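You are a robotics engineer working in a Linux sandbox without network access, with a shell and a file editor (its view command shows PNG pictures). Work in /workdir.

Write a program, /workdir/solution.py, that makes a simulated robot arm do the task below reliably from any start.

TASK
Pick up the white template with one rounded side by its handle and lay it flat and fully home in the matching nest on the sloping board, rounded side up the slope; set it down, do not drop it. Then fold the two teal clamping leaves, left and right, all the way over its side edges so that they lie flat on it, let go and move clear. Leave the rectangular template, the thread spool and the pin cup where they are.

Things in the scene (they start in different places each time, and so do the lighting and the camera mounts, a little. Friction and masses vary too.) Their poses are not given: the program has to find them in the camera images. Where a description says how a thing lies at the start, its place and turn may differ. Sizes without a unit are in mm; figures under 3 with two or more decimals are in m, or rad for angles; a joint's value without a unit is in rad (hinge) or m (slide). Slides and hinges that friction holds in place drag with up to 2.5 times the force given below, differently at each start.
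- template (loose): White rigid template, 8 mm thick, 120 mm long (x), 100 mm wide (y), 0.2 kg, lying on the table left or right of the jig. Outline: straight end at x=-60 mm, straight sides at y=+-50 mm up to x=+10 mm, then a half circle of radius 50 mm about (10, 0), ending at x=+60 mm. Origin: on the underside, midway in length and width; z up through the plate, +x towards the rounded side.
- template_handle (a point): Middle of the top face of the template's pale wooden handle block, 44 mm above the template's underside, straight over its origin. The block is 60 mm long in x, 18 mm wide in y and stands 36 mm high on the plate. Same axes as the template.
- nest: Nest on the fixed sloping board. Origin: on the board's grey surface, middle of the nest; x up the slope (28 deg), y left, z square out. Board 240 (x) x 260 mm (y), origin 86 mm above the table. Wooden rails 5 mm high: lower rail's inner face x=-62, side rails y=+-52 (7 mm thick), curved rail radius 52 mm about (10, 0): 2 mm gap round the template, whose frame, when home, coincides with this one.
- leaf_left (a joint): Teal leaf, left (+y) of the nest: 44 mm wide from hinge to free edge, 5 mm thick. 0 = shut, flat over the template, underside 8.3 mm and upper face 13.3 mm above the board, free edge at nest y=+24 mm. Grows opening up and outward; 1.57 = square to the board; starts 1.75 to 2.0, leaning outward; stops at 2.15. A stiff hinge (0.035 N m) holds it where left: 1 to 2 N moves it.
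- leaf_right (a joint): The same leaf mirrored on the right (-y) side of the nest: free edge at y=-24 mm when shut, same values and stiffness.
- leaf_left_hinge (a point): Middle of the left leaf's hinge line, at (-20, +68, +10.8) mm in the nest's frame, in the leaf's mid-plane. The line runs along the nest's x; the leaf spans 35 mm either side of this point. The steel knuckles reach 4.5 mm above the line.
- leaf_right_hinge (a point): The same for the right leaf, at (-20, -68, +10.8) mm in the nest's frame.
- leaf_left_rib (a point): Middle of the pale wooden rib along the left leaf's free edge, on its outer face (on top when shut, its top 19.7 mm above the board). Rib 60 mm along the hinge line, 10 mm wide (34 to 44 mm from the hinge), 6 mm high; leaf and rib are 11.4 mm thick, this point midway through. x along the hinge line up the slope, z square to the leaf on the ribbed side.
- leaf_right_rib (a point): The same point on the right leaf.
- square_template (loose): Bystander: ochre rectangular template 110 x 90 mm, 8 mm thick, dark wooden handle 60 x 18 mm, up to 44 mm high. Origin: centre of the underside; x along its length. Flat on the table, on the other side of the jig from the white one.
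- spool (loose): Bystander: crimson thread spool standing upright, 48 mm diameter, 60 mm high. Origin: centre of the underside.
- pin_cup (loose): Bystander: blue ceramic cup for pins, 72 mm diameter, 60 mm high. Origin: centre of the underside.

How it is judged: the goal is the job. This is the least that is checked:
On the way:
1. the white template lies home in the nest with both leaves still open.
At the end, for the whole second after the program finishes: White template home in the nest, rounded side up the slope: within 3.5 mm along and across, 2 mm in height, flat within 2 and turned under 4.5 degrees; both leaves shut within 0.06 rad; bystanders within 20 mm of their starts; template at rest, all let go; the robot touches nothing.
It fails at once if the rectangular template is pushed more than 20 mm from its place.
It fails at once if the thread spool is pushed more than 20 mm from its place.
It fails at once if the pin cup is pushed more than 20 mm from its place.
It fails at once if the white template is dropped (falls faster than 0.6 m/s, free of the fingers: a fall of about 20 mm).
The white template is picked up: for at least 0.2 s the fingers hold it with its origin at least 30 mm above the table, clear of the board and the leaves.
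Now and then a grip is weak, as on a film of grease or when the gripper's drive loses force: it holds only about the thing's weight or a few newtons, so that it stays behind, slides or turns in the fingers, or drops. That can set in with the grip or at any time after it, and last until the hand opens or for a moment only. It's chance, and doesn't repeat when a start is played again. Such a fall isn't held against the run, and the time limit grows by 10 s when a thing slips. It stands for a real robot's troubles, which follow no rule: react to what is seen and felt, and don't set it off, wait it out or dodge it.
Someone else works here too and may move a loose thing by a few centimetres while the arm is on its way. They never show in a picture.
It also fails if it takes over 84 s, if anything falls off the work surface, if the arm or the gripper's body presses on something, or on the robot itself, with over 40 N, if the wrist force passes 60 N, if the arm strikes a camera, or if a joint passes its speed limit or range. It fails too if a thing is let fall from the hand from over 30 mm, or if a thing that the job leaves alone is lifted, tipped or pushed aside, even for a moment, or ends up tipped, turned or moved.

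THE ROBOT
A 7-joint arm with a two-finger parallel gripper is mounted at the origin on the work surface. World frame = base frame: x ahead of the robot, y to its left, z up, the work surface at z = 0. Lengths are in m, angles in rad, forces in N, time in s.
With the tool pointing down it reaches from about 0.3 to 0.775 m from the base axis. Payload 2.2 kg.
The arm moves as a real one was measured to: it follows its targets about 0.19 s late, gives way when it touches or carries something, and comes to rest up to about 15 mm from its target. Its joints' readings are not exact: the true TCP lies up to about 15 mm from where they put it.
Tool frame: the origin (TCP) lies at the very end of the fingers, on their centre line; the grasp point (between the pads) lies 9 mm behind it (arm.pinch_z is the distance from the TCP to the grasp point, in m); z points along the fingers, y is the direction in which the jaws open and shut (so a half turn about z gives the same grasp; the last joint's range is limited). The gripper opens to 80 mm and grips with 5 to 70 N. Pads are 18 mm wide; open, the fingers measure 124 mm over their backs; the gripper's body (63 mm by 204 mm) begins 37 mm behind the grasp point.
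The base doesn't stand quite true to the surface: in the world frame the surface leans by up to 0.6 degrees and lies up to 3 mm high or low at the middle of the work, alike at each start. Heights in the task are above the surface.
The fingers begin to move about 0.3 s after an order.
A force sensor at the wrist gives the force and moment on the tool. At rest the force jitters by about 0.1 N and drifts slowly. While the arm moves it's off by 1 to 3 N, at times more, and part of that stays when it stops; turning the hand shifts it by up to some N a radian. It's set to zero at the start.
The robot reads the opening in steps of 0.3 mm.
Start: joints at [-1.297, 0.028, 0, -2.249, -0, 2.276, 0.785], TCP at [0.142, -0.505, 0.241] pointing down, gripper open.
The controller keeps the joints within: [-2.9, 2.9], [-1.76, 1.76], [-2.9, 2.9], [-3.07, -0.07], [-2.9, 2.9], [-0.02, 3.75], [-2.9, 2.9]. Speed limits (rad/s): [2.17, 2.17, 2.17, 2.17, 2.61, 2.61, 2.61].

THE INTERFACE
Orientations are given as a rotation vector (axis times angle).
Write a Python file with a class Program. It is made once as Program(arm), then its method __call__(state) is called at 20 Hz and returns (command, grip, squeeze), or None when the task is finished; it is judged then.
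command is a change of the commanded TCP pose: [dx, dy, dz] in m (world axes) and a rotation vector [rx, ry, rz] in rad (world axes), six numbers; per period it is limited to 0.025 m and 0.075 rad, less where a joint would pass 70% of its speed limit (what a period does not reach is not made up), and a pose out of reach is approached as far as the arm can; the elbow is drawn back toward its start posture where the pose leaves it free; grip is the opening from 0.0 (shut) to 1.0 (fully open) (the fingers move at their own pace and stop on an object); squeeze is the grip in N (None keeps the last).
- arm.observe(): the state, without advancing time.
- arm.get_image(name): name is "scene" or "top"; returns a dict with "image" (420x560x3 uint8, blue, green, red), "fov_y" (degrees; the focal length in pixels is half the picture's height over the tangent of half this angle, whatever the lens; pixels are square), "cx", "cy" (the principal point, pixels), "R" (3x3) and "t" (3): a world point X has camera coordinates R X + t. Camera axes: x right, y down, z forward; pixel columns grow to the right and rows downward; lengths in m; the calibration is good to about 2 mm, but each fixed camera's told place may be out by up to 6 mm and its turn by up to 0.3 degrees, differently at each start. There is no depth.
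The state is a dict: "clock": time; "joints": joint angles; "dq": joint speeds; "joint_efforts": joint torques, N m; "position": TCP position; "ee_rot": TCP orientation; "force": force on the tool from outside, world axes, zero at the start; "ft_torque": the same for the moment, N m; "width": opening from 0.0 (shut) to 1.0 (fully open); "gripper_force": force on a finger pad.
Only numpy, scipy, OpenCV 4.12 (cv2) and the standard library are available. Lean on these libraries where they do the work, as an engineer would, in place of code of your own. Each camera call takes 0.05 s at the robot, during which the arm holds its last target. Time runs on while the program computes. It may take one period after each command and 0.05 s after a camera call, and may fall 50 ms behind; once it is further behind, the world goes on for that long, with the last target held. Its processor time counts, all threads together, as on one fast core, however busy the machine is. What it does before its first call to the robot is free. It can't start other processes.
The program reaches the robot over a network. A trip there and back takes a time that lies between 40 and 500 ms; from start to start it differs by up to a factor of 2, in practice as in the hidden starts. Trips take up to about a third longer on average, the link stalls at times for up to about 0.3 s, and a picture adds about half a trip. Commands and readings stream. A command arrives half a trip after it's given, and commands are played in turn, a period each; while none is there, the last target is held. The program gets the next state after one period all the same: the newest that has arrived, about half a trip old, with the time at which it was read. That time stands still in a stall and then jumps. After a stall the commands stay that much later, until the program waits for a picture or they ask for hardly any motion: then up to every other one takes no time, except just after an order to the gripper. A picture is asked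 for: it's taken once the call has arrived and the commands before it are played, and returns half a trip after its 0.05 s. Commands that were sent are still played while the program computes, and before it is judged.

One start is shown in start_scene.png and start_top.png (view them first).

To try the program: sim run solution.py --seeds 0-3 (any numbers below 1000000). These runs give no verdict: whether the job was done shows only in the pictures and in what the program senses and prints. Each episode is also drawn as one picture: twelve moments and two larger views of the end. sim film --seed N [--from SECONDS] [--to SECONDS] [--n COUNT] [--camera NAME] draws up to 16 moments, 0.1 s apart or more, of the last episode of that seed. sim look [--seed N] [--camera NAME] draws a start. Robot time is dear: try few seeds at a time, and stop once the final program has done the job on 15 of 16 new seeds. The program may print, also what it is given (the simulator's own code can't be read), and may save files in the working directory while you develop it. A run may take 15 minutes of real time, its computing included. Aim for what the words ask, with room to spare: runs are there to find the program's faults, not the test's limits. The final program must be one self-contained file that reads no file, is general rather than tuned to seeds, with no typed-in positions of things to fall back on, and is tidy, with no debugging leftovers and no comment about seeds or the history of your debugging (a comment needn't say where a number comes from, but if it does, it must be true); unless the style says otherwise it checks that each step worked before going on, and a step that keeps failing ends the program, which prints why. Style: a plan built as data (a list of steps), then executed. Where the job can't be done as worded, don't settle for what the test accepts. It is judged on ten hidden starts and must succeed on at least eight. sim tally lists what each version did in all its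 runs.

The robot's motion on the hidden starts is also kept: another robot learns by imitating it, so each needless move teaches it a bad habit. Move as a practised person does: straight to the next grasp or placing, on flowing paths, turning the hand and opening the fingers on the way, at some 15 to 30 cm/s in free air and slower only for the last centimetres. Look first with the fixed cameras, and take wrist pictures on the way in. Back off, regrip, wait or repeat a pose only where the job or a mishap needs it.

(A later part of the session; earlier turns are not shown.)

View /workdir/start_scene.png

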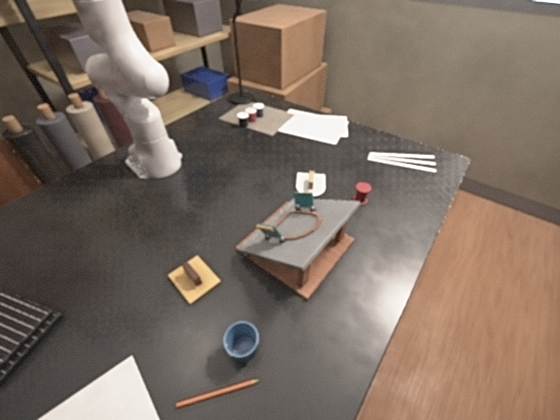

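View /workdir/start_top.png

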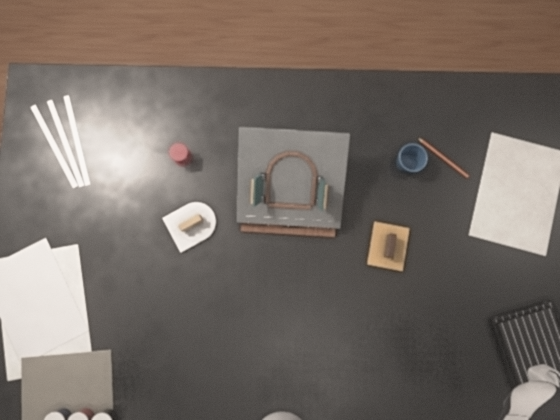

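View /workdir/pics/film_16_4.png

```bash
cd /workdir; cat > dev/show_probe.py <<'E'
import sys,pickle; sys.path.insert(0,'dev')
from vis import *
for f in('606','663'):
    log,shots,N,P=pickle.load(open(f'data/probe_{f}.pkl','rb'))
    rows_=[]
    for tags in(('h140','h75','h26','closed'),('n35b','contact','open','up')):
      for k in('top','scene'):
        r=[]
        for d in shots:
            if d['tag'] not in tags: continue
            v=View(d[k]); c=v.project(d['state']['position']); z=4.; size=130; o=c-size/2
            im=cv2.warpAffine(v.image,np.array([[z,0,-o[0]*z],[0,z,-o[1]*z]]),(int(size*z),)*2,flags=cv2.INTER_CUBIC)
            cv2.circle(im,(260,260),3,(0,0,255),-1); r.append(im)
        rows_.append(np.hstack(r))
    cv2.imwrite(f'pics/p{f}.png',np.vstack(rows_))
E
python3 dev/show_probe.py
```

View /workdir/pics/p606.png

View /workdir/pics/p663.png

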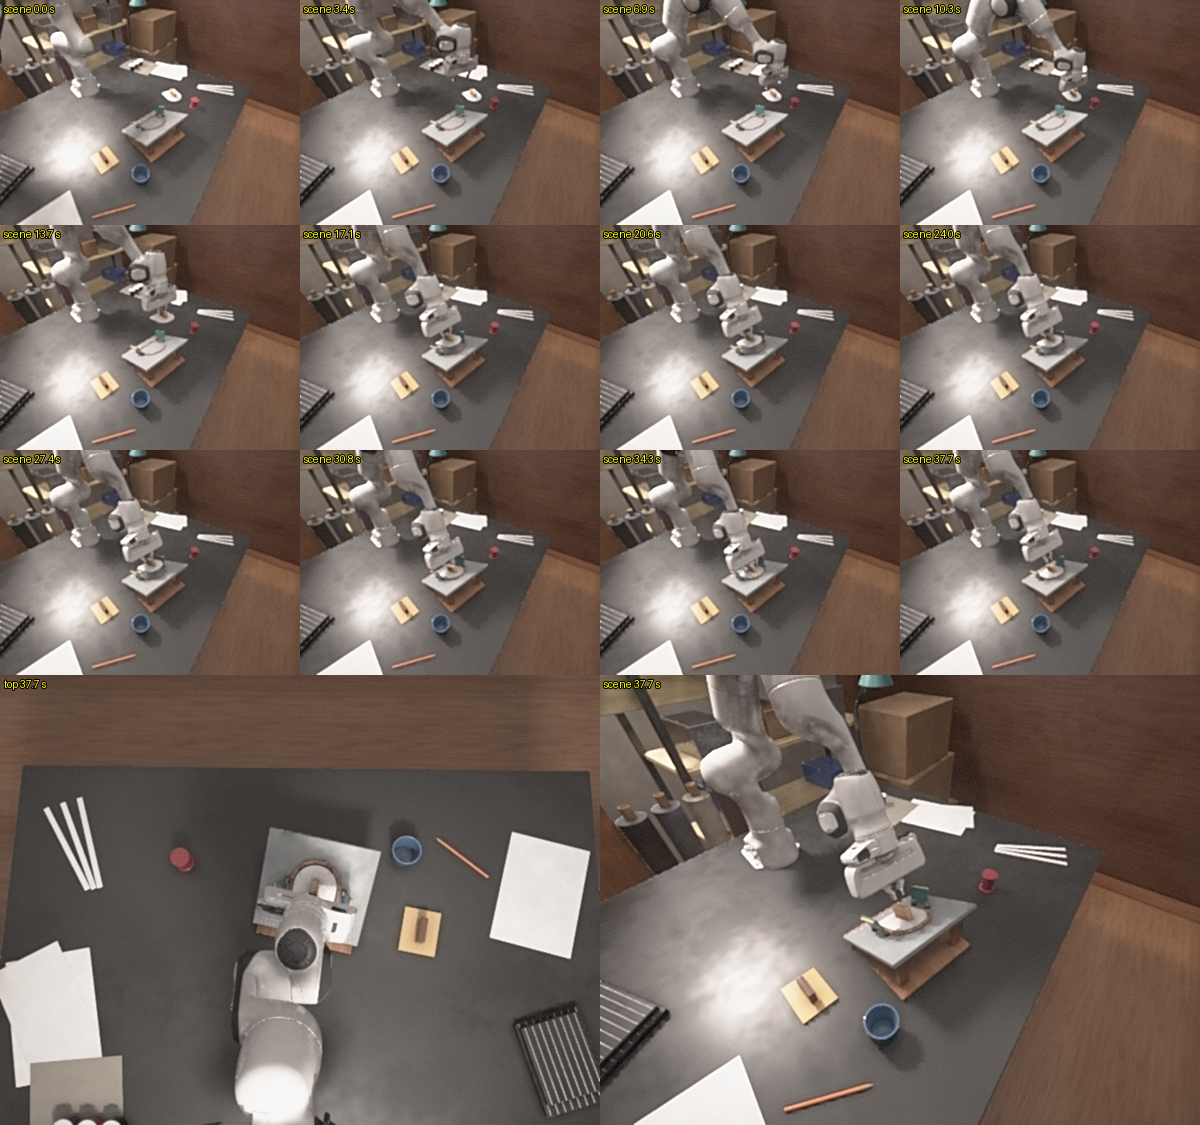

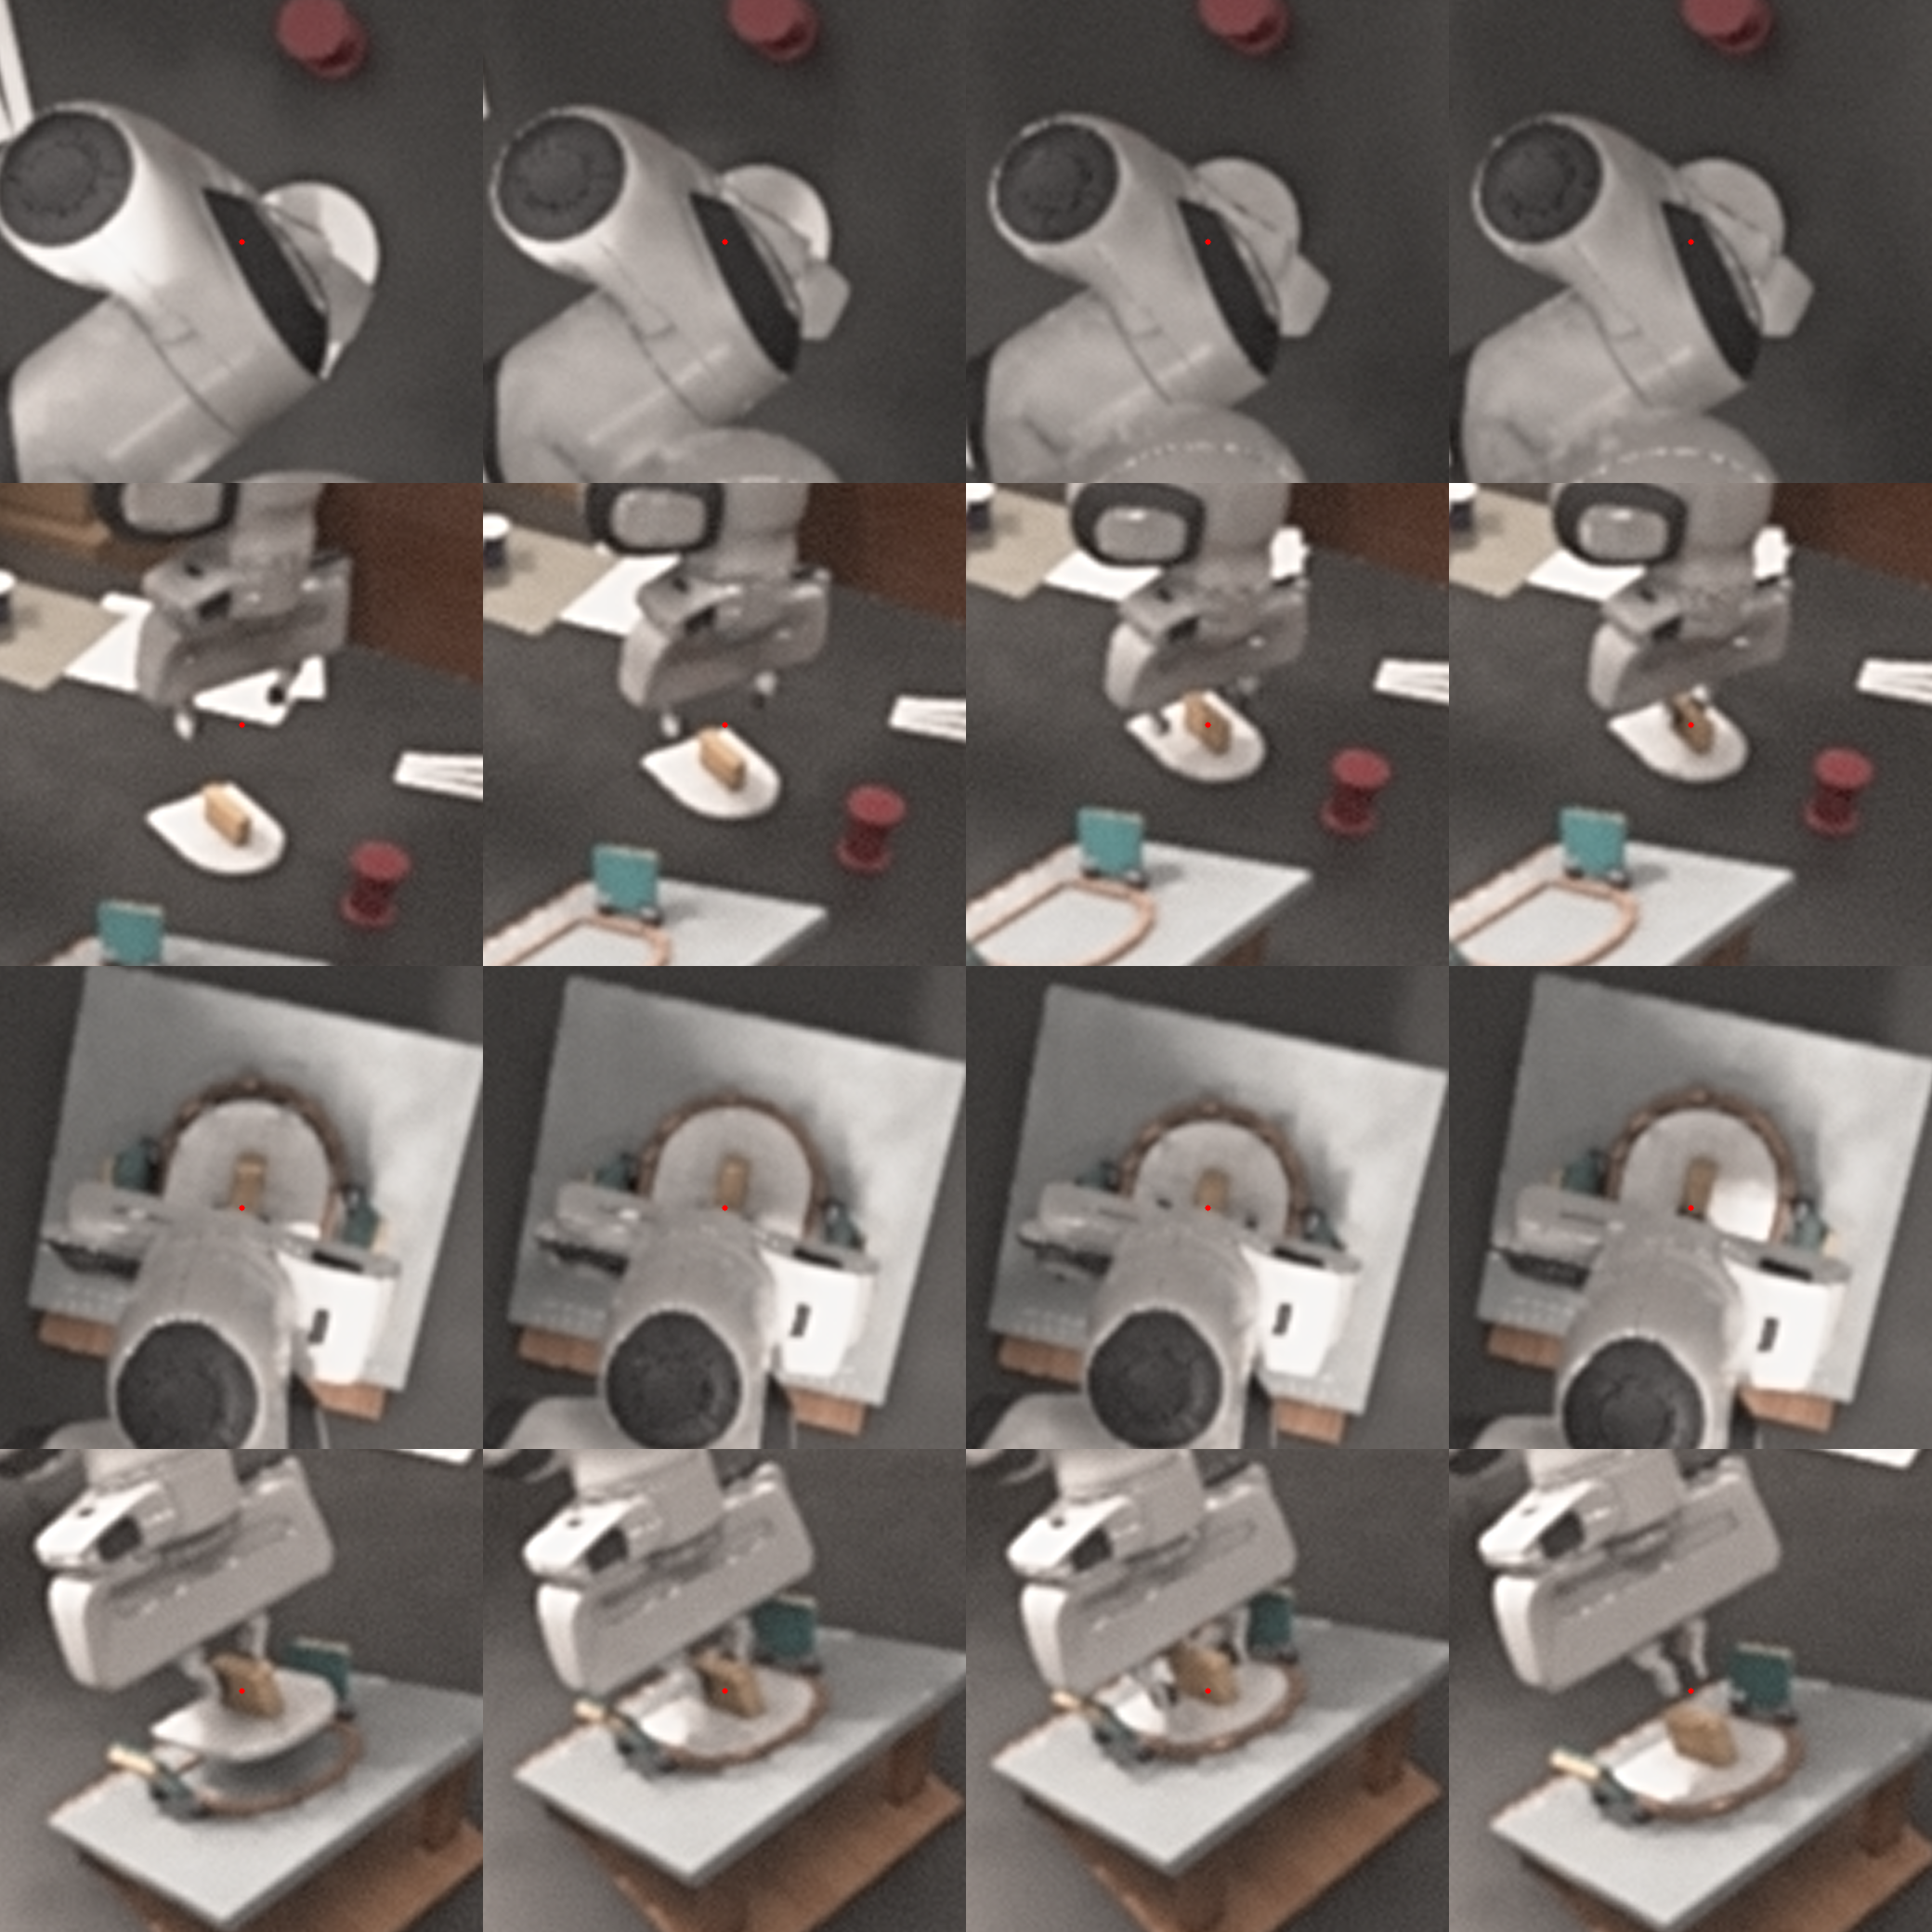

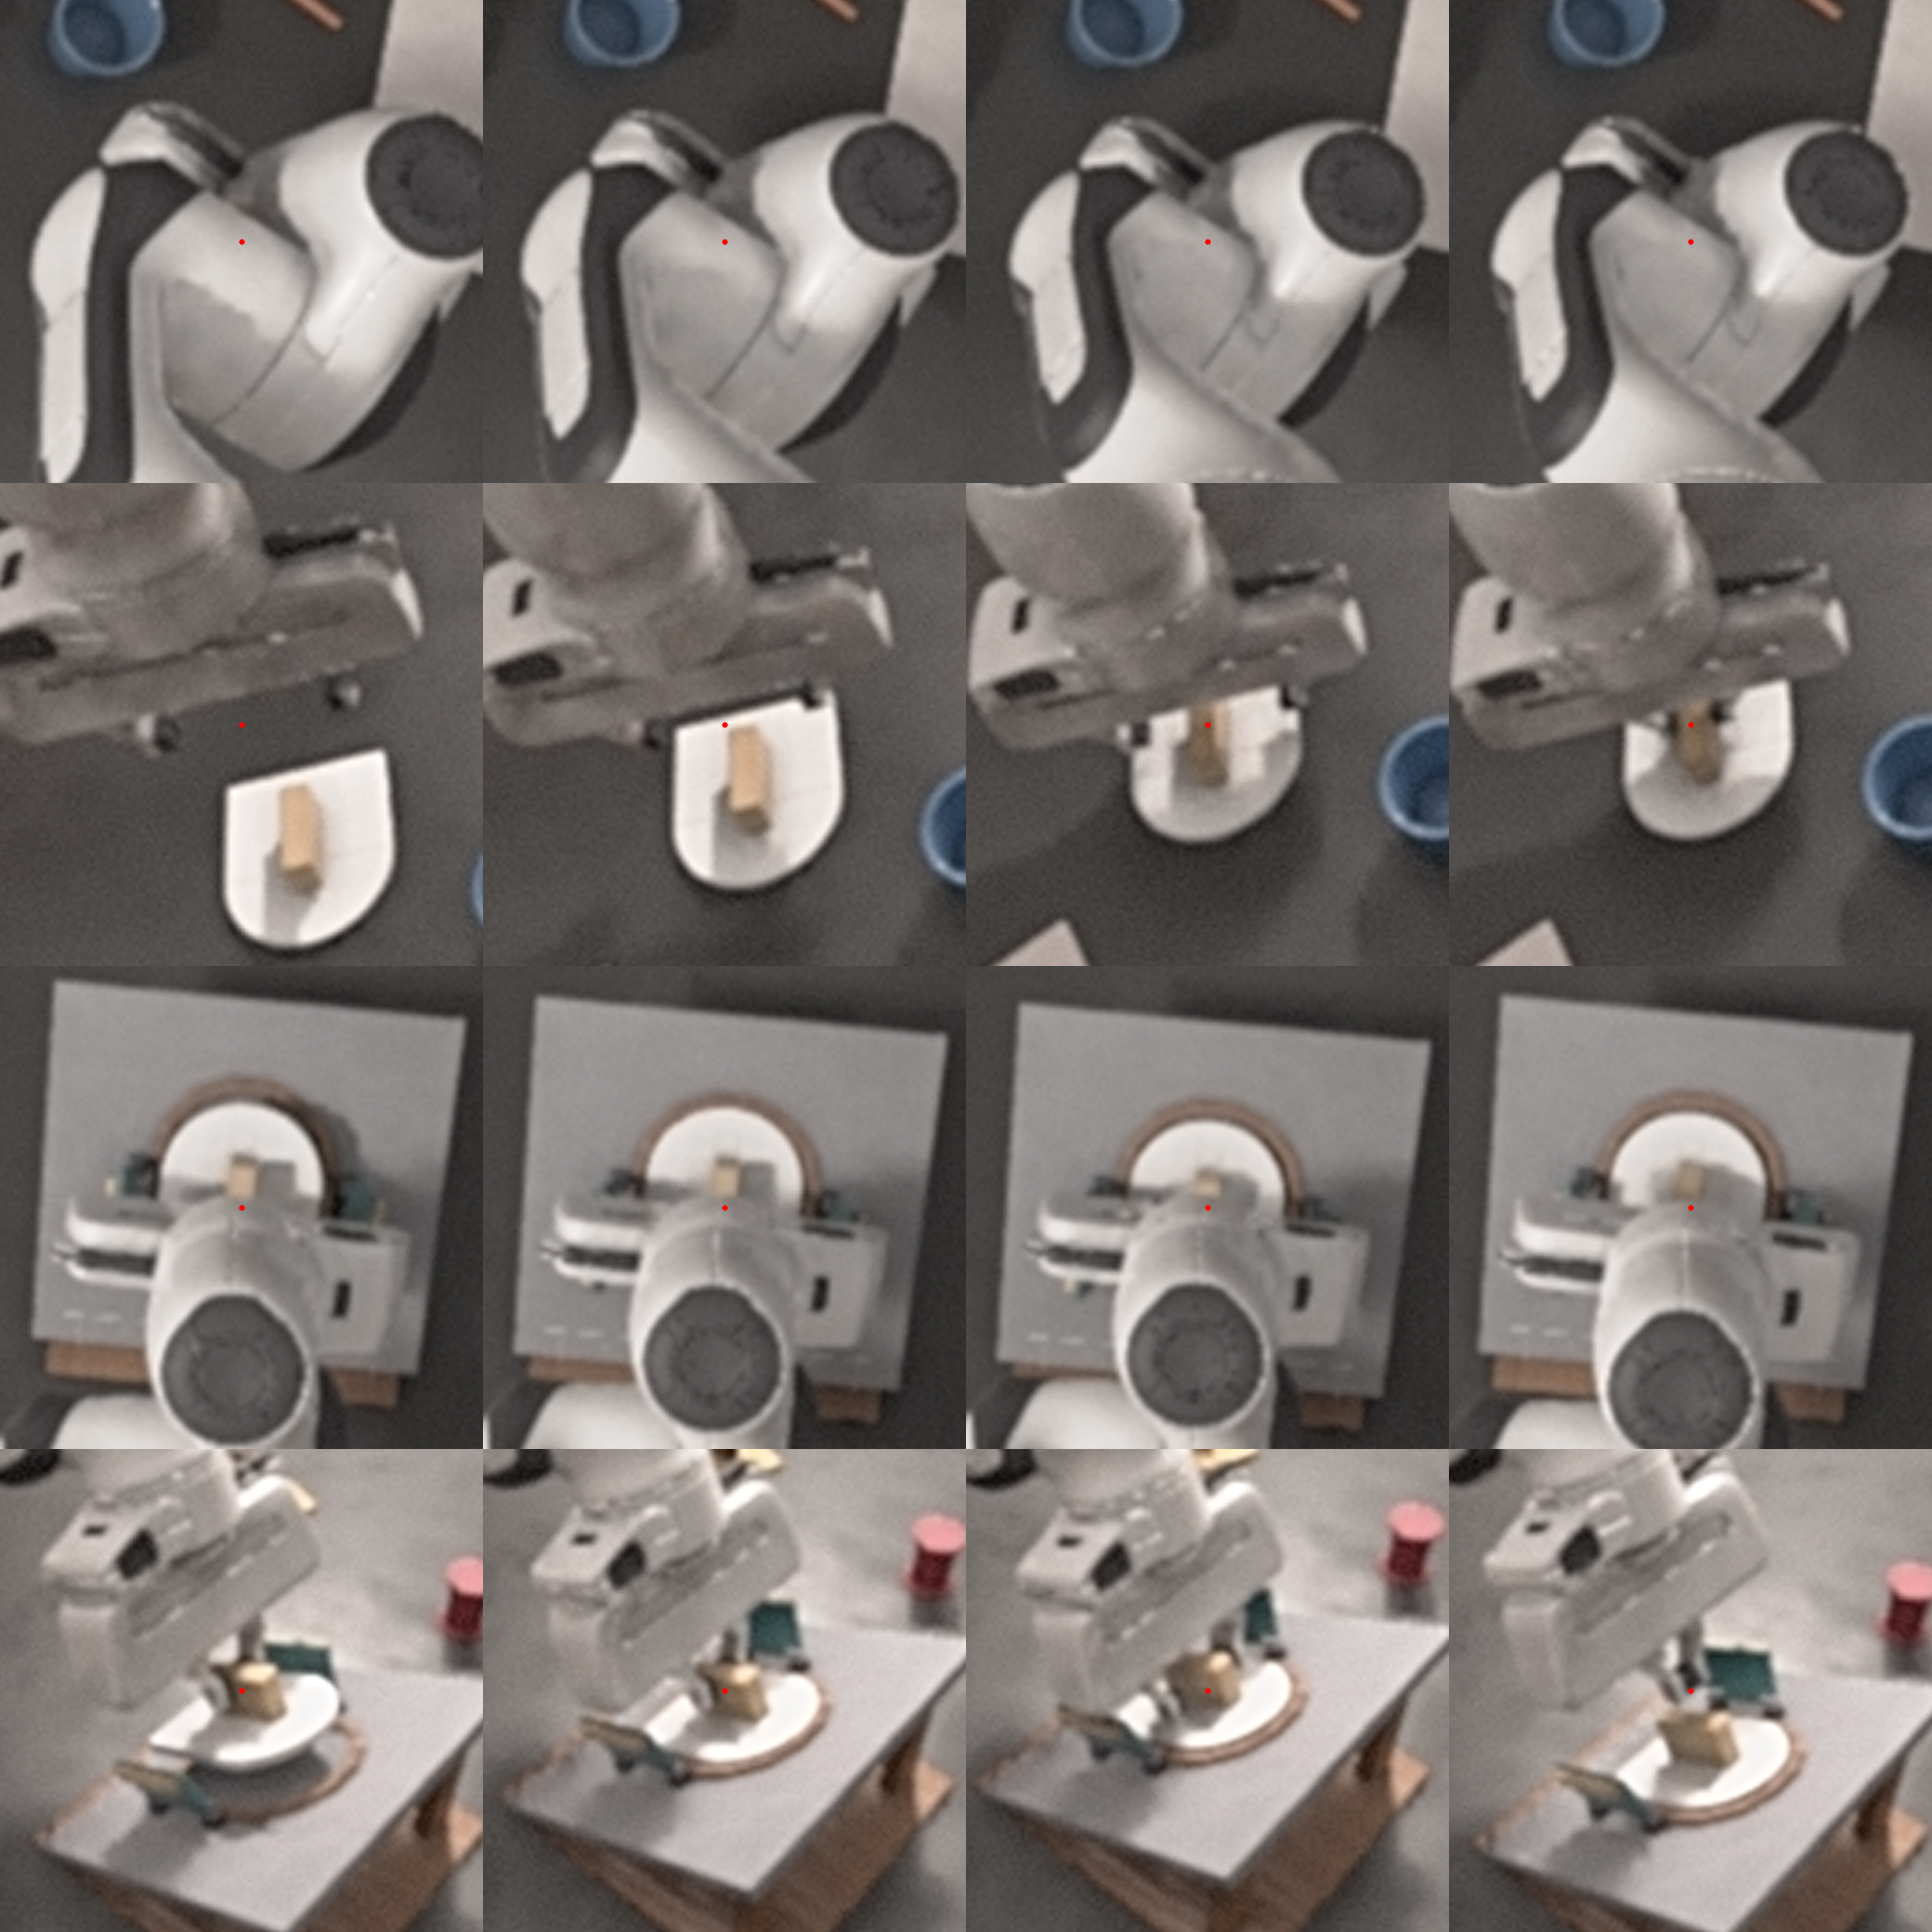

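```bash
cd /workdir; cat > dev/log_probe.py <<'E'
import sys,pickle; sys.path.insert(0,'dev')
from vis import *
np.set_printoptions(precision=1,suppress=True,linewidth=200)
log,shots,N,P=pickle.load(open(f'data/probe_606.pkl','rb'))
R=N[:3,:3]
for i,(tag,st,c) in enumerate(log):
    if tag in('ramp0','ramp1','down') and i%4==0:
        print(tag,'%.2f'%st['clock'],apply(inv(N),c[:3,3])*1e3,apply(inv(N),st['position'])*1e3,rotvec(rot(st['ee_rot'])@c[:3,:3].T)@R*57.3,st['force']@R,st['ft_torque']@R*100)
    elif tag=='h26' and i%2==0: print(tag,'%.2f'%st['clock'],'%.3f'%st['width'],'%.1f'%st['gripper_force'],st['force'])
    elif tag in('start','closed') and i%6==0: print(tag,'%.2f'%st['clock'],c[:3,3]*1e3,(st['position']-log[max(i-6,0)][2][:3,3])*1e3,rotvec(rot(st['ee_rot'])@log[max(i-6,0)][2][:3,:3].T)*57.3,st['force'],'%.1f'%st['gripper_force'])
E
python3 dev/log_probe.py
cat > dev/t_held.py <<'E'
from t_jig import *
np.set_printoptions(precision=1,suppress=True,linewidth=200)
ims=[]
for f in('606','663'):
    log,shots,N,P=pickle.load(open(f'data/probe_{f}.pkl','rb'))
    V0=[View(shots[0][k]) for k in('top','scene')]
    (N,q,sd),_=find_jig(V0); corr=[twist(v.told,v.pose) for v in V0]
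    S={d['tag']:d for d in shots}; tcp=lambda d:pose(d['state']['position'],rot(d['state']['ee_rot']))
    H=inv(tcp(S['closed']))@P
    for tag in('n35','n35b','contact','open','up'):
        d=S[tag]; V=[View(d[k],c) for k,c in zip(('top','scene'),corr)]; h=tcp(d)
        T0=h@H if tag not in('up',) else N
        bl=[box((-36,-110,-140),(36,110,-40),h),box((-14,-40,-50),(14,40,8),h),box((-55,-55,-300),(55,55,-100),h)]+[leaf_box(N,s,1.87,5) for s in(1,-1)]
        T,q,sd=fit(V,template_model(lambda T:bl),T0,[.01,.01,.01,.015,.015,.02],(5,3,2))
        sc=np.r_[[1e3]*3,[57.3]*3]
        print(f,tag,twist(N,T0)*sc,twist(N,T)*sc,np.array(q),sd*sc)
        if tag!='n35': ims.append(draw(V,70,7))
cv2.imwrite('pics/z.png',np.vstack([np.hstack(ims[:4]),np.hstack(ims[4:])]))
E
python3 dev/t_held.py
```

View /workdir/pics/z.png

```text
start 0.00 [ 142.3 -505.3  241.9] [-0.2 -0.5  0.1] [-0. -0. -0.] [0. 0. 0.] 0.0
start 0.62 [ 152.8 -482.9  239.1] [-0.  -0.4  0.1] [ 0. -0. -0.] [-0.2  0.   0.2] 0.0
start 0.93 [ 176.8 -431.5  232.8] [ 0.1 -8.3 -3.1] [0.9 0.3 0.2] [ 0.3 -0.1 -0.4] 0.0
start 1.22 [ 211.5 -357.5  223.5] [  0.8 -14.7  -3.6] [1.4 0.8 0.6] [ 0.3 -0.9  0. ] 0.0
start 1.52 [ 253.8 -267.   212.3] [  4.5 -13.5  -3.5] [1.5 1.2 0.9] [ 0.2 -0.7 -0.8] 0.0
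start 1.82 [ 301.  -166.1  199.7] [  6.5 -10.9  -2.7] [1.6 1.4 0.9] [ 0.9 -0.4 -0.3] 0.0
start 2.12 [350.2 -61.1 186.6] [  4.2 -10.3  -0.5] [1.1 1.4 0.7] [-0.5 -0.   0.9] 0.0
start 2.42 [398.4  41.8 173.8] [-2.3 -7.5  3.5] [-0.5  0.8  0.7] [ 0.4 -0.4  0. ] 0.0
start 2.73 [442.7 136.4 162.1] [-10.8  -9.9   8.3] [-1.4 -0.3  0.3] [0.3 0.3 0.2] 0.0
start 3.02 [480.2 216.6 152.1] [-13.7 -15.2  12.2] [-1.9 -0.6  0.2] [ 0.1  0.4 -0.5] 0.0
start 3.33 [508.1 276.2 144.6] [-9.3 -8.1 12.1] [-0.  -1.6  0.4] [ 1.6 -0.3  0.7] 0.0
start 3.62 [523.4 309.  140.6] [-8.  -6.4  7.5] [ 1.  -0.8  0.2] [ 0.8  0.8 -0. ] 0.0
start 3.92 [525.5 313.4 140. ] [-5.6 -3.5  3.2] [ 1.2 -0.3  0.1] [ 0.8  0.4 -0.3] 0.0
start 4.22 [525.5 313.4 140. ] [-0.9 -1.7 -0.3] [ 0.6 -0.7  0.2] [ 1.  -0.4  0. ] 0.0
start 4.53 [525.5 313.4 140. ] [ 0.9 -2.8 -1.5] [ 0.2 -0.9 -0.1] [ 0.9 -0.1  0.1] 0.0
h26 9.03 0.999 0.0 [ 0.9 -0.5  0.2]
h26 9.45 0.999 0.0 [ 0.7 -0.5  0.2]
h26 9.55 0.999 0.0 [ 0.8 -0.5  0.3]
h26 9.66 0.999 0.0 [ 0.9 -0.5  0.3]
h26 9.76 0.990 0.0 [ 0.8 -0.5 -0.1]
h26 9.86 0.896 0.0 [ 0.9 -0.6  0.2]
h26 9.96 0.773 0.0 [ 0.8 -0.6  0.1]
h26 10.06 0.651 0.0 [ 0.7 -0.4  0.1]
h26 10.15 0.537 0.0 [ 0.6 -0.4  0. ]
h26 10.25 0.412 0.0 [ 0.7 -0.4  0.1]
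h26 10.36 0.277 0.0 [ 0.9 -0.5 -0.1]
h26 10.46 0.220 39.7 [ 0.3 -0.5 -0.3]
h26 10.56 0.220 39.7 [ 0.4 -0.9  0.4]
h26 10.66 0.220 39.7 [-0.  -0.9  1.2]
h26 10.76 0.220 39.7 [-0.  -0.9  1.3]
closed 11.38 [527.  317.3  44.8] [-2.5 -4.7  2.6] [-0.8  0.6 -0.3] [-0.2 -0.6  1. ] 39.7
closed 11.68 [526.5 315.9  98. ] [ -0.   -3.  -11.6] [-0.5  0.3 -0.3] [ 0.7 -0.5 -4. ] 39.6
closed 11.98 [525.8 314.3 156.4] [  7.9   1.1 -17. ] [-0.3 -0.4 -0.3] [ 1.2 -0.3 -2.5] 39.6
closed 12.28 [525.5 313.4 189.2] [  9.7   2.  -12. ] [-0.3 -0.6 -0.4] [ 0.6 -0.  -2.2] 39.6
closed 12.58 [526.6 298.9 190. ] [ 7.9  1.  -7.7] [-0.3 -0.8 -0.4] [ 0.6 -0.1 -1.9] 39.6
closed 12.88 [530.3 251.1 190. ] [ 6.1  3.4 -8.8] [-0.5  0.6 -0.6] [ 0.7  0.7 -2.9] 39.6
closed 13.18 [535.6 182.8 189.9] [  8.8   8.  -10.7] [-0.2  1.4 -1.1] [ 1.4  0.5 -2.9] 39.6
closed 13.48 [541.5 107.7 189.8] [ 11.4   5.5 -10.7] [-0.2  1.4 -1.3] [ 0.3  0.1 -2.5] 39.6
closed 13.78 [546.8  39.4 189.7] [ 10.3   2.5 -10.3] [-0.2  1.4 -1.4] [ 0.  -0.3 -2.4] 39.6
closed 14.07 [550.5  -8.5 189.6] [ 7.2  2.2 -9.8] [-0.   1.5 -1.5] [ 1.5  0.6 -3. ] 39.6
closed 14.38 [551.8 -23.  189.3] [ 4.  -0.3 -9. ] [-0.   1.5 -1.4] [ 0.3 -0.8 -2.2] 39.6
closed 14.68 [558.7 -24.3 175.9] [ 2.2 -1.3 -7.9] [-0.1  1.5 -1.2] [ 0.7 -0.2 -2.4] 39.6
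closed 14.98 [569.7 -26.5 154.7] [-4.2  1.6 -0.4] [ 0.1  1.3 -0.8] [ 0.7  0.  -2.1] 39.6
closed 15.28 [576.6 -27.8 141.3] [-10.4   2.8  -0.4] [ 0.   1.4 -0.4] [ 0.6 -0.5 -2.4] 39.6
closed 15.57 [576.8 -27.8 141. ] [-8.7  2.  -3.1] [-0.1  1.5 -0.3] [ 0.7 -0.2 -2.8] 39.6
closed 15.88 [576.8 -27.8 141. ] [-6.2 -0.4 -5. ] [-0.2  1.5 -0.3] [ 0.4 -0.5 -2.1] 39.6
closed 16.18 [576.8 -27.8 141. ] [-5.5 -1.4 -4.5] [-0.2  1.4 -0.3] [ 0.3 -0.  -2.5] 39.6
ramp0 19.75 [ 4.6  1.1 65.7] [ 0.6  0.2 63.4] [-0.2  0.9 -0.1] [-0.6  0.2 -2.5] [ 2.2 94.6 -1.3]
ramp0 20.27 [ 5.7  1.1 65.7] [ 0.7  0.3 63.4] [-0.2  0.9 -0.1] [-0.4  0.1 -2.7] [ 1.5 95.  -1.5]
ramp0 20.46 [ 6.8  1.1 65.7] [ 0.8 -0.  63.4] [-0.2  0.9 -0.1] [-0.4  0.1 -2.6] [ 2.5 94.7 -1.4]
ramp0 20.66 [ 7.8  1.1 65.7] [ 1.  -0.4 63.4] [-0.2  0.9 -0.1] [-0.6  0.1 -2.4] [ 2.7 94.7 -1.8]
ramp0 20.87 [ 8.9  1.1 65.7] [ 1.2 -0.8 63.4] [-0.2  0.9 -0.1] [-0.4 -0.1 -2.5] [ 2.3 94.6 -2. ]
ramp0 21.07 [10.   1.1 65.7] [ 1.7 -1.2 63.5] [-0.2  0.9 -0.1] [-0.8  0.  -2.4] [ 1.4 96.2 -1.4]
ramp0 21.27 [11.   1.1 65.7] [ 2.9 -1.3 63.7] [-0.2  0.8 -0.1] [-0.9  0.2 -2.1] [ 1.8 95.4 -1.7]
ramp0 21.46 [12.1  1.1 65.7] [ 4.1 -1.5 64. ] [-0.2  0.7 -0.1] [-0.8  0.  -2.5] [ 1.6 96.2 -1.5]
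ramp0 21.67 [12.4  1.1 65.7] [ 5.3 -1.6 64.3] [-0.2  0.6 -0.1] [-0.8  0.1 -2.2] [ 2.3 96.2 -1.7]
ramp0 21.87 [12.4  1.1 65.7] [ 6.3 -1.7 64.5] [-0.2  0.5 -0.1] [-0.7  0.3 -2.2] [ 2.3 96.7 -1.6]
ramp0 22.07 [11.6  1.1 65.7] [ 6.4 -1.9 64.5] [-0.2  0.5 -0.1] [-0.5  0.  -2.3] [ 1.3 97.  -1.4]
ramp0 22.27 [10.5  1.1 65.7] [ 6.4 -1.8 64.5] [-0.2  0.5 -0.1] [-0.6  0.2 -2.5] [ 1.8 95.9 -2. ]
ramp0 22.47 [ 9.4  1.1 65.7] [ 6.  -1.2 64.2] [-0.2  0.5 -0.1] [-0.7  0.2 -2.3] [ 1.8 96.9 -1.7]
ramp0 22.67 [ 8.4  1.1 65.7] [ 5.6 -0.6 63.9] [-0.2  0.6 -0.1] [-0.7  0.2 -2.5] [ 1.  96.9 -1. ]
ramp0 22.86 [ 7.3  1.1 65.7] [ 5.2 -0.2 63.6] [-0.1  0.6 -0.1] [-0.7 -0.  -2.5] [ 1.5 96.6 -1.2]
ramp0 23.07 [ 6.2  1.1 65.7] [ 4.7  0.4 63.2] [-0.1  0.7 -0.1] [-0.6  0.  -2.6] [ 1.4 94.7 -0.7]
ramp0 23.27 [ 5.2  1.1 65.7] [ 4.4  0.6 62.9] [-0.2  0.7 -0.1] [-0.5 -0.1 -2.2] [ 1.  96.2 -1.1]
ramp0 23.47 [ 4.4  1.1 65.7] [ 4.1  0.6 62.6] [-0.2  0.7 -0. ] [-0.7 -0.2 -2.3] [ 0.8 96.4 -1.5]
ramp0 23.67 [ 4.4  1.1 65.7] [ 3.5  0.7 62.4] [-0.2  0.8 -0. ] [-0.9 -0.2 -2.5] [ 0.4 95.6 -1.1]
ramp1 23.87 [ 4.4  1.3 65.7] [ 3.   0.8 62.3] [-0.2  0.8 -0. ] [-0.7 -0.2 -2.5] [ 1.4 94.7 -1.3]
ramp1 24.07 [ 4.4  2.4 65.7] [ 3.1  0.7 62.3] [-0.2  0.8 -0. ] [-0.5 -0.1 -2.2] [ 1.5 97.  -1.2]
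ramp1 24.27 [ 4.4  3.5 65.7] [ 3.1  1.3 62.4] [-0.2  0.8 -0. ] [-0.8 -0.3 -2.5] [ 0.5 95.  -1.1]
ramp1 24.47 [ 4.4  4.5 65.7] [ 2.9  2.5 62.5] [-0.2  0.8 -0. ] [-0.5 -0.1 -2.5] [ 0.8 96.3 -1.7]
ramp1 24.67 [ 4.4  5.6 65.7] [ 2.8  3.6 62.6] [-0.2  0.8  0. ] [-0.8 -0.  -2.4] [ 1.8 95.9 -2. ]
ramp1 24.87 [ 4.4  6.7 65.7] [ 2.6  4.5 62.6] [-0.2  0.8  0. ] [-0.8 -0.2 -2.7] [ 1.4 95.7 -1.4]
ramp1 25.07 [ 4.4  7.7 65.7] [ 2.5  5.5 62.7] [-0.2  0.8  0.1] [-0.9 -0.1 -2.8] [ 1.3 95.  -1.7]
ramp1 25.27 [ 4.4  8.8 65.7] [ 2.3  6.5 62.8] [-0.2  0.8  0.1] [-0.6  0.1 -2.7] [ 1.  96.3 -0.7]
ramp1 25.47 [ 4.4  9.1 65.7] [ 2.2  7.5 62.8] [-0.2  0.8  0.2] [-1.  -0.2 -2.5] [ 1.8 95.7 -1.1]
ramp1 25.67 [ 4.4  9.1 65.7] [ 2.1  8.4 62.9] [-0.2  0.8  0.2] [-0.5 -0.1 -2.6] [ 2.8 95.2 -1.2]
ramp1 25.86 [ 4.4  8.3 65.7] [ 2.   8.5 62.9] [-0.2  0.8  0.2] [-0.6 -0.1 -2.5] [ 1.2 95.7 -1.6]
ramp1 26.07 [ 4.4  7.2 65.7] [ 2.1  8.3 62.9] [-0.2  0.8  0.1] [-0.7  0.2 -2.8] [ 1.8 95.  -1.8]
ramp1 26.26 [ 4.4  6.1 65.7] [ 2.1  8.  62.9] [-0.2  0.8  0.1] [-0.6  0.  -2.5] [ 2.7 95.6 -0.9]
ramp1 26.47 [ 4.4  5.1 65.7] [ 2.2  7.8 62.8] [-0.2  0.8  0. ] [-0.7  0.1 -2.6] [ 2.2 95.2 -1.2]
ramp1 26.67 [ 4.4  4.  65.7] [ 2.2  7.4 62.8] [-0.2  0.8  0. ] [-0.8  0.1 -2.7] [ 2.6 96.4 -0.9]
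ramp1 26.87 [ 4.4  2.9 65.7] [ 2.3  7.  62.8] [-0.2  0.8  0. ] [-0.9  0.4 -2.6] [ 3.  96.6 -2.3]
ramp1 27.07 [ 4.4  1.9 65.7] [ 2.6  5.7 62.7] [-0.3  0.8  0.1] [-0.8  0.3 -2.4] [ 2.6 96.2 -0.7]
ramp1 27.27 [ 4.4  1.1 65.7] [ 2.7  4.  62.6] [-0.4  0.8  0.1] [-0.4  0.3 -2.3] [ 3.1 95.1 -2.1]
ramp1 27.46 [ 4.4  1.1 65.7] [ 2.8  2.4 62.4] [-0.4  0.8  0.1] [-0.6  0.1 -2.3] [ 2.8 95.5 -1.4]
down 27.67 [ 4.4  1.1 65. ] [ 2.8  1.7 62.4] [-0.5  0.8  0.1] [-0.6  0.3 -2.4] [ 2.9 94.7 -1.6]
down 27.87 [ 4.4  1.1 62.2] [ 2.9  1.7 62.4] [-0.5  0.8  0.1] [-0.5  0.1 -2.2] [ 2.7 95.7 -1.7]
down 28.06 [ 4.4  1.1 59.4] [ 2.3  1.2 61.7] [-0.5  0.9  0.1] [-0.8  0.1 -2.3] [ 2.5 94.1 -2.3]
down 28.27 [ 4.4  1.1 56.6] [ 0.2  0.6 59.5] [-0.6  1.2  0.1] [-0.4  0.1 -2.7] [ 2.8 95.  -2.2]
down 28.47 [ 4.4  1.1 53.8] [-1.9  0.3 57.4] [-0.6  1.4  0. ] [-0.5 -0.1 -2.3] [ 2.3 93.2 -1.1]
down 28.67 [ 4.4  1.1 51. ] [-3.2  0.1 55.3] [-0.5  1.5  0. ] [-0.7 -0.4 -2.1] [ 1.4 94.1 -1.3]
down 28.87 [ 4.4  1.1 48.2] [-3.5 -0.  52.9] [-0.5  1.5  0. ] [-0.7 -0.2 -2.4] [ 2.2 93.9 -1.3]
down 29.07 [ 4.4  1.1 45.4] [-3.4  0.  50.1] [-0.5  1.5  0. ] [-0.7  0.3 -2.5] [ 3.4 93.7 -2.7]
down 29.27 [ 4.4  1.1 42.6] [-3.4  0.  47.3] [-0.5  1.5  0. ] [-0.8 -0.1 -2.5] [ 3.2 93.2 -2.5]
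down 29.47 [ 4.4  1.1 39.8] [-3.4  0.  44.6] [-0.5  1.5  0. ] [-0.6  0.1 -2.7] [ 3.2 93.2 -2.1]
down 29.67 [ 4.4  1.1 37. ] [-3.4  0.  41.8] [-0.5  1.5  0. ] [-0.8 -0.3 -2.6] [ 2.1 93.5 -1.1]
down 29.87 [ 4.4  1.1 34.2] [-3.4  0.  39. ] [-0.5  1.5  0. ] [-0.5 -0.  -2.3] [ 3.  93.5 -2.1]
down 30.06 [ 4.4  1.1 31.4] [-3.4  0.  36.4] [-0.5  1.5  0. ] [-0.7 -0.2 -2.6] [ 2.3 93.5 -2.2]
down 30.27 [ 4.4  1.1 28.6] [-3.3  0.  33.5] [-0.5  1.5  0. ] [-0.4  0.1 -2.6] [ 3.2 92.6 -2.9]
down 30.47 [ 4.4  1.1 25.8] [-3.3  0.  30.7] [-0.5  1.5  0. ] [-0.5  0.4 -3. ] [ 3.5 92.9 -1.6]
down 30.66 [ 4.4  1.1 23. ] [-3.3  0.  28. ] [-0.5  1.5  0. ] [-0.9  0.4 -2.7] [ 3.4 92.6 -2.2]
down 30.87 [ 4.4  1.1 20.2] [-2.9  0.2 25.9] [-0.5  1.4  0. ] [-1.4  0.1  0.8] [-10.1  95.1  -5.7]
down 31.06 [ 4.4  1.1 17.4] [-2.5  0.4 25.8] [-0.4  1.3 -0. ] [-2.   0.3  1.8] [-15.7 101.8  -6.5]
down 31.27 [ 4.4  1.1 14.6] [-2.2  0.6 25.6] [-0.3  1.2 -0.1] [-2.4  0.   4.2] [-29.7 111.1  -8.3]
down 31.47 [ 4.4  1.1 13.9] [-1.6  0.8 25.5] [-0.2  1.1 -0.2] [-2.8  0.1  6.8] [-38.3 117.2  -9.5]
down 31.66 [ 4.4  1.1 13.9] [-1.5  1.  25.3] [-0.2  1.  -0.1] [-4.  -0.5  9.9] [-55.7 140.   -4.3]
down 31.86 [ 4.4  1.1 13.9] [-1.5  1.  25.3] [-0.2  1.  -0.1] [-4.1 -0.5  9.8] [-55.5 143.3  -3.9]
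606 n35 [-6.2 -0.6 33.6  0.5  1.1  0.2] [-2.5 -1.6 39.7  0.2  1.9 -0.4] [1.  0.8] [0.6 0.5 0.5 0.5 0.5 1. ]
606 n35b [ 0.9  1.3 34.4  0.7  0.7  0.2] [ 4.9 -0.1 40.9  0.2  1.3 -0.3] [0.9 0.7] [0.6 0.5 0.5 0.5 0.5 1. ]
606 contact [-1.3  2.  -3.7  0.8  0.8  0.2] [ 1.1 -0.7  4.3  0.  -0.3  0.3] [1.  0.9] [0.6 0.6 0.6 0.6 0.5 1.1]
606 open [  2.2   1.4 -11.7   0.6   0.6   0.3] [-3.  -0.7  5.6 -0.2  0.3  0.3] [1.  0.8] [0.7 0.7 1.1 0.7 0.8 1.1]
606 up [ 0.  0.  0. -0.  0. -0.] [-2.8 -0.4  4.5 -1.2 -0.9 -0.1] [1.  0.8] [0.6 0.5 0.6 0.5 0.5 1. ]
663 n35 [-6.1 -0.5 35.5  0.3  0.5  0.2] [-4.5  0.6 40.2 -0.9  0.4  0. ] [0.9 0.7] [0.6 0.7 0.8 0.6 0.8 1.1]
663 n35b [ 0.2  0.4 34.9  0.5  0.1  0.1] [ 1.8  1.  40.1 -0.7 -0.   0.1] [0.8 0.8] [0.5 0.6 0.7 0.5 0.7 1.1]
663 contact [ 0.9 -0.2 -0.   0.1  0.2  0.5] [ 1.7  1.1  5.5 -0.9 -0.1  0.4] [0.9 0.8] [0.6 0.7 0.9 0.6 0.8 1.1]
663 open [  2.6   0.2 -10.4   0.    0.2   0.4] [-2.5  1.2  6.3 -0.8 -0.   0.4] [1.  0.8] [0.6 0.7 1.  0.7 0.8 1.1]
663 up [-0.  0. -0. -0.  0.  0.] [-2.4  1.5  4.9 -1.1 -1.1  0.2] [0.9 0.8] [0.6 0.6 0.6 0.6 0.4 1.1]
```

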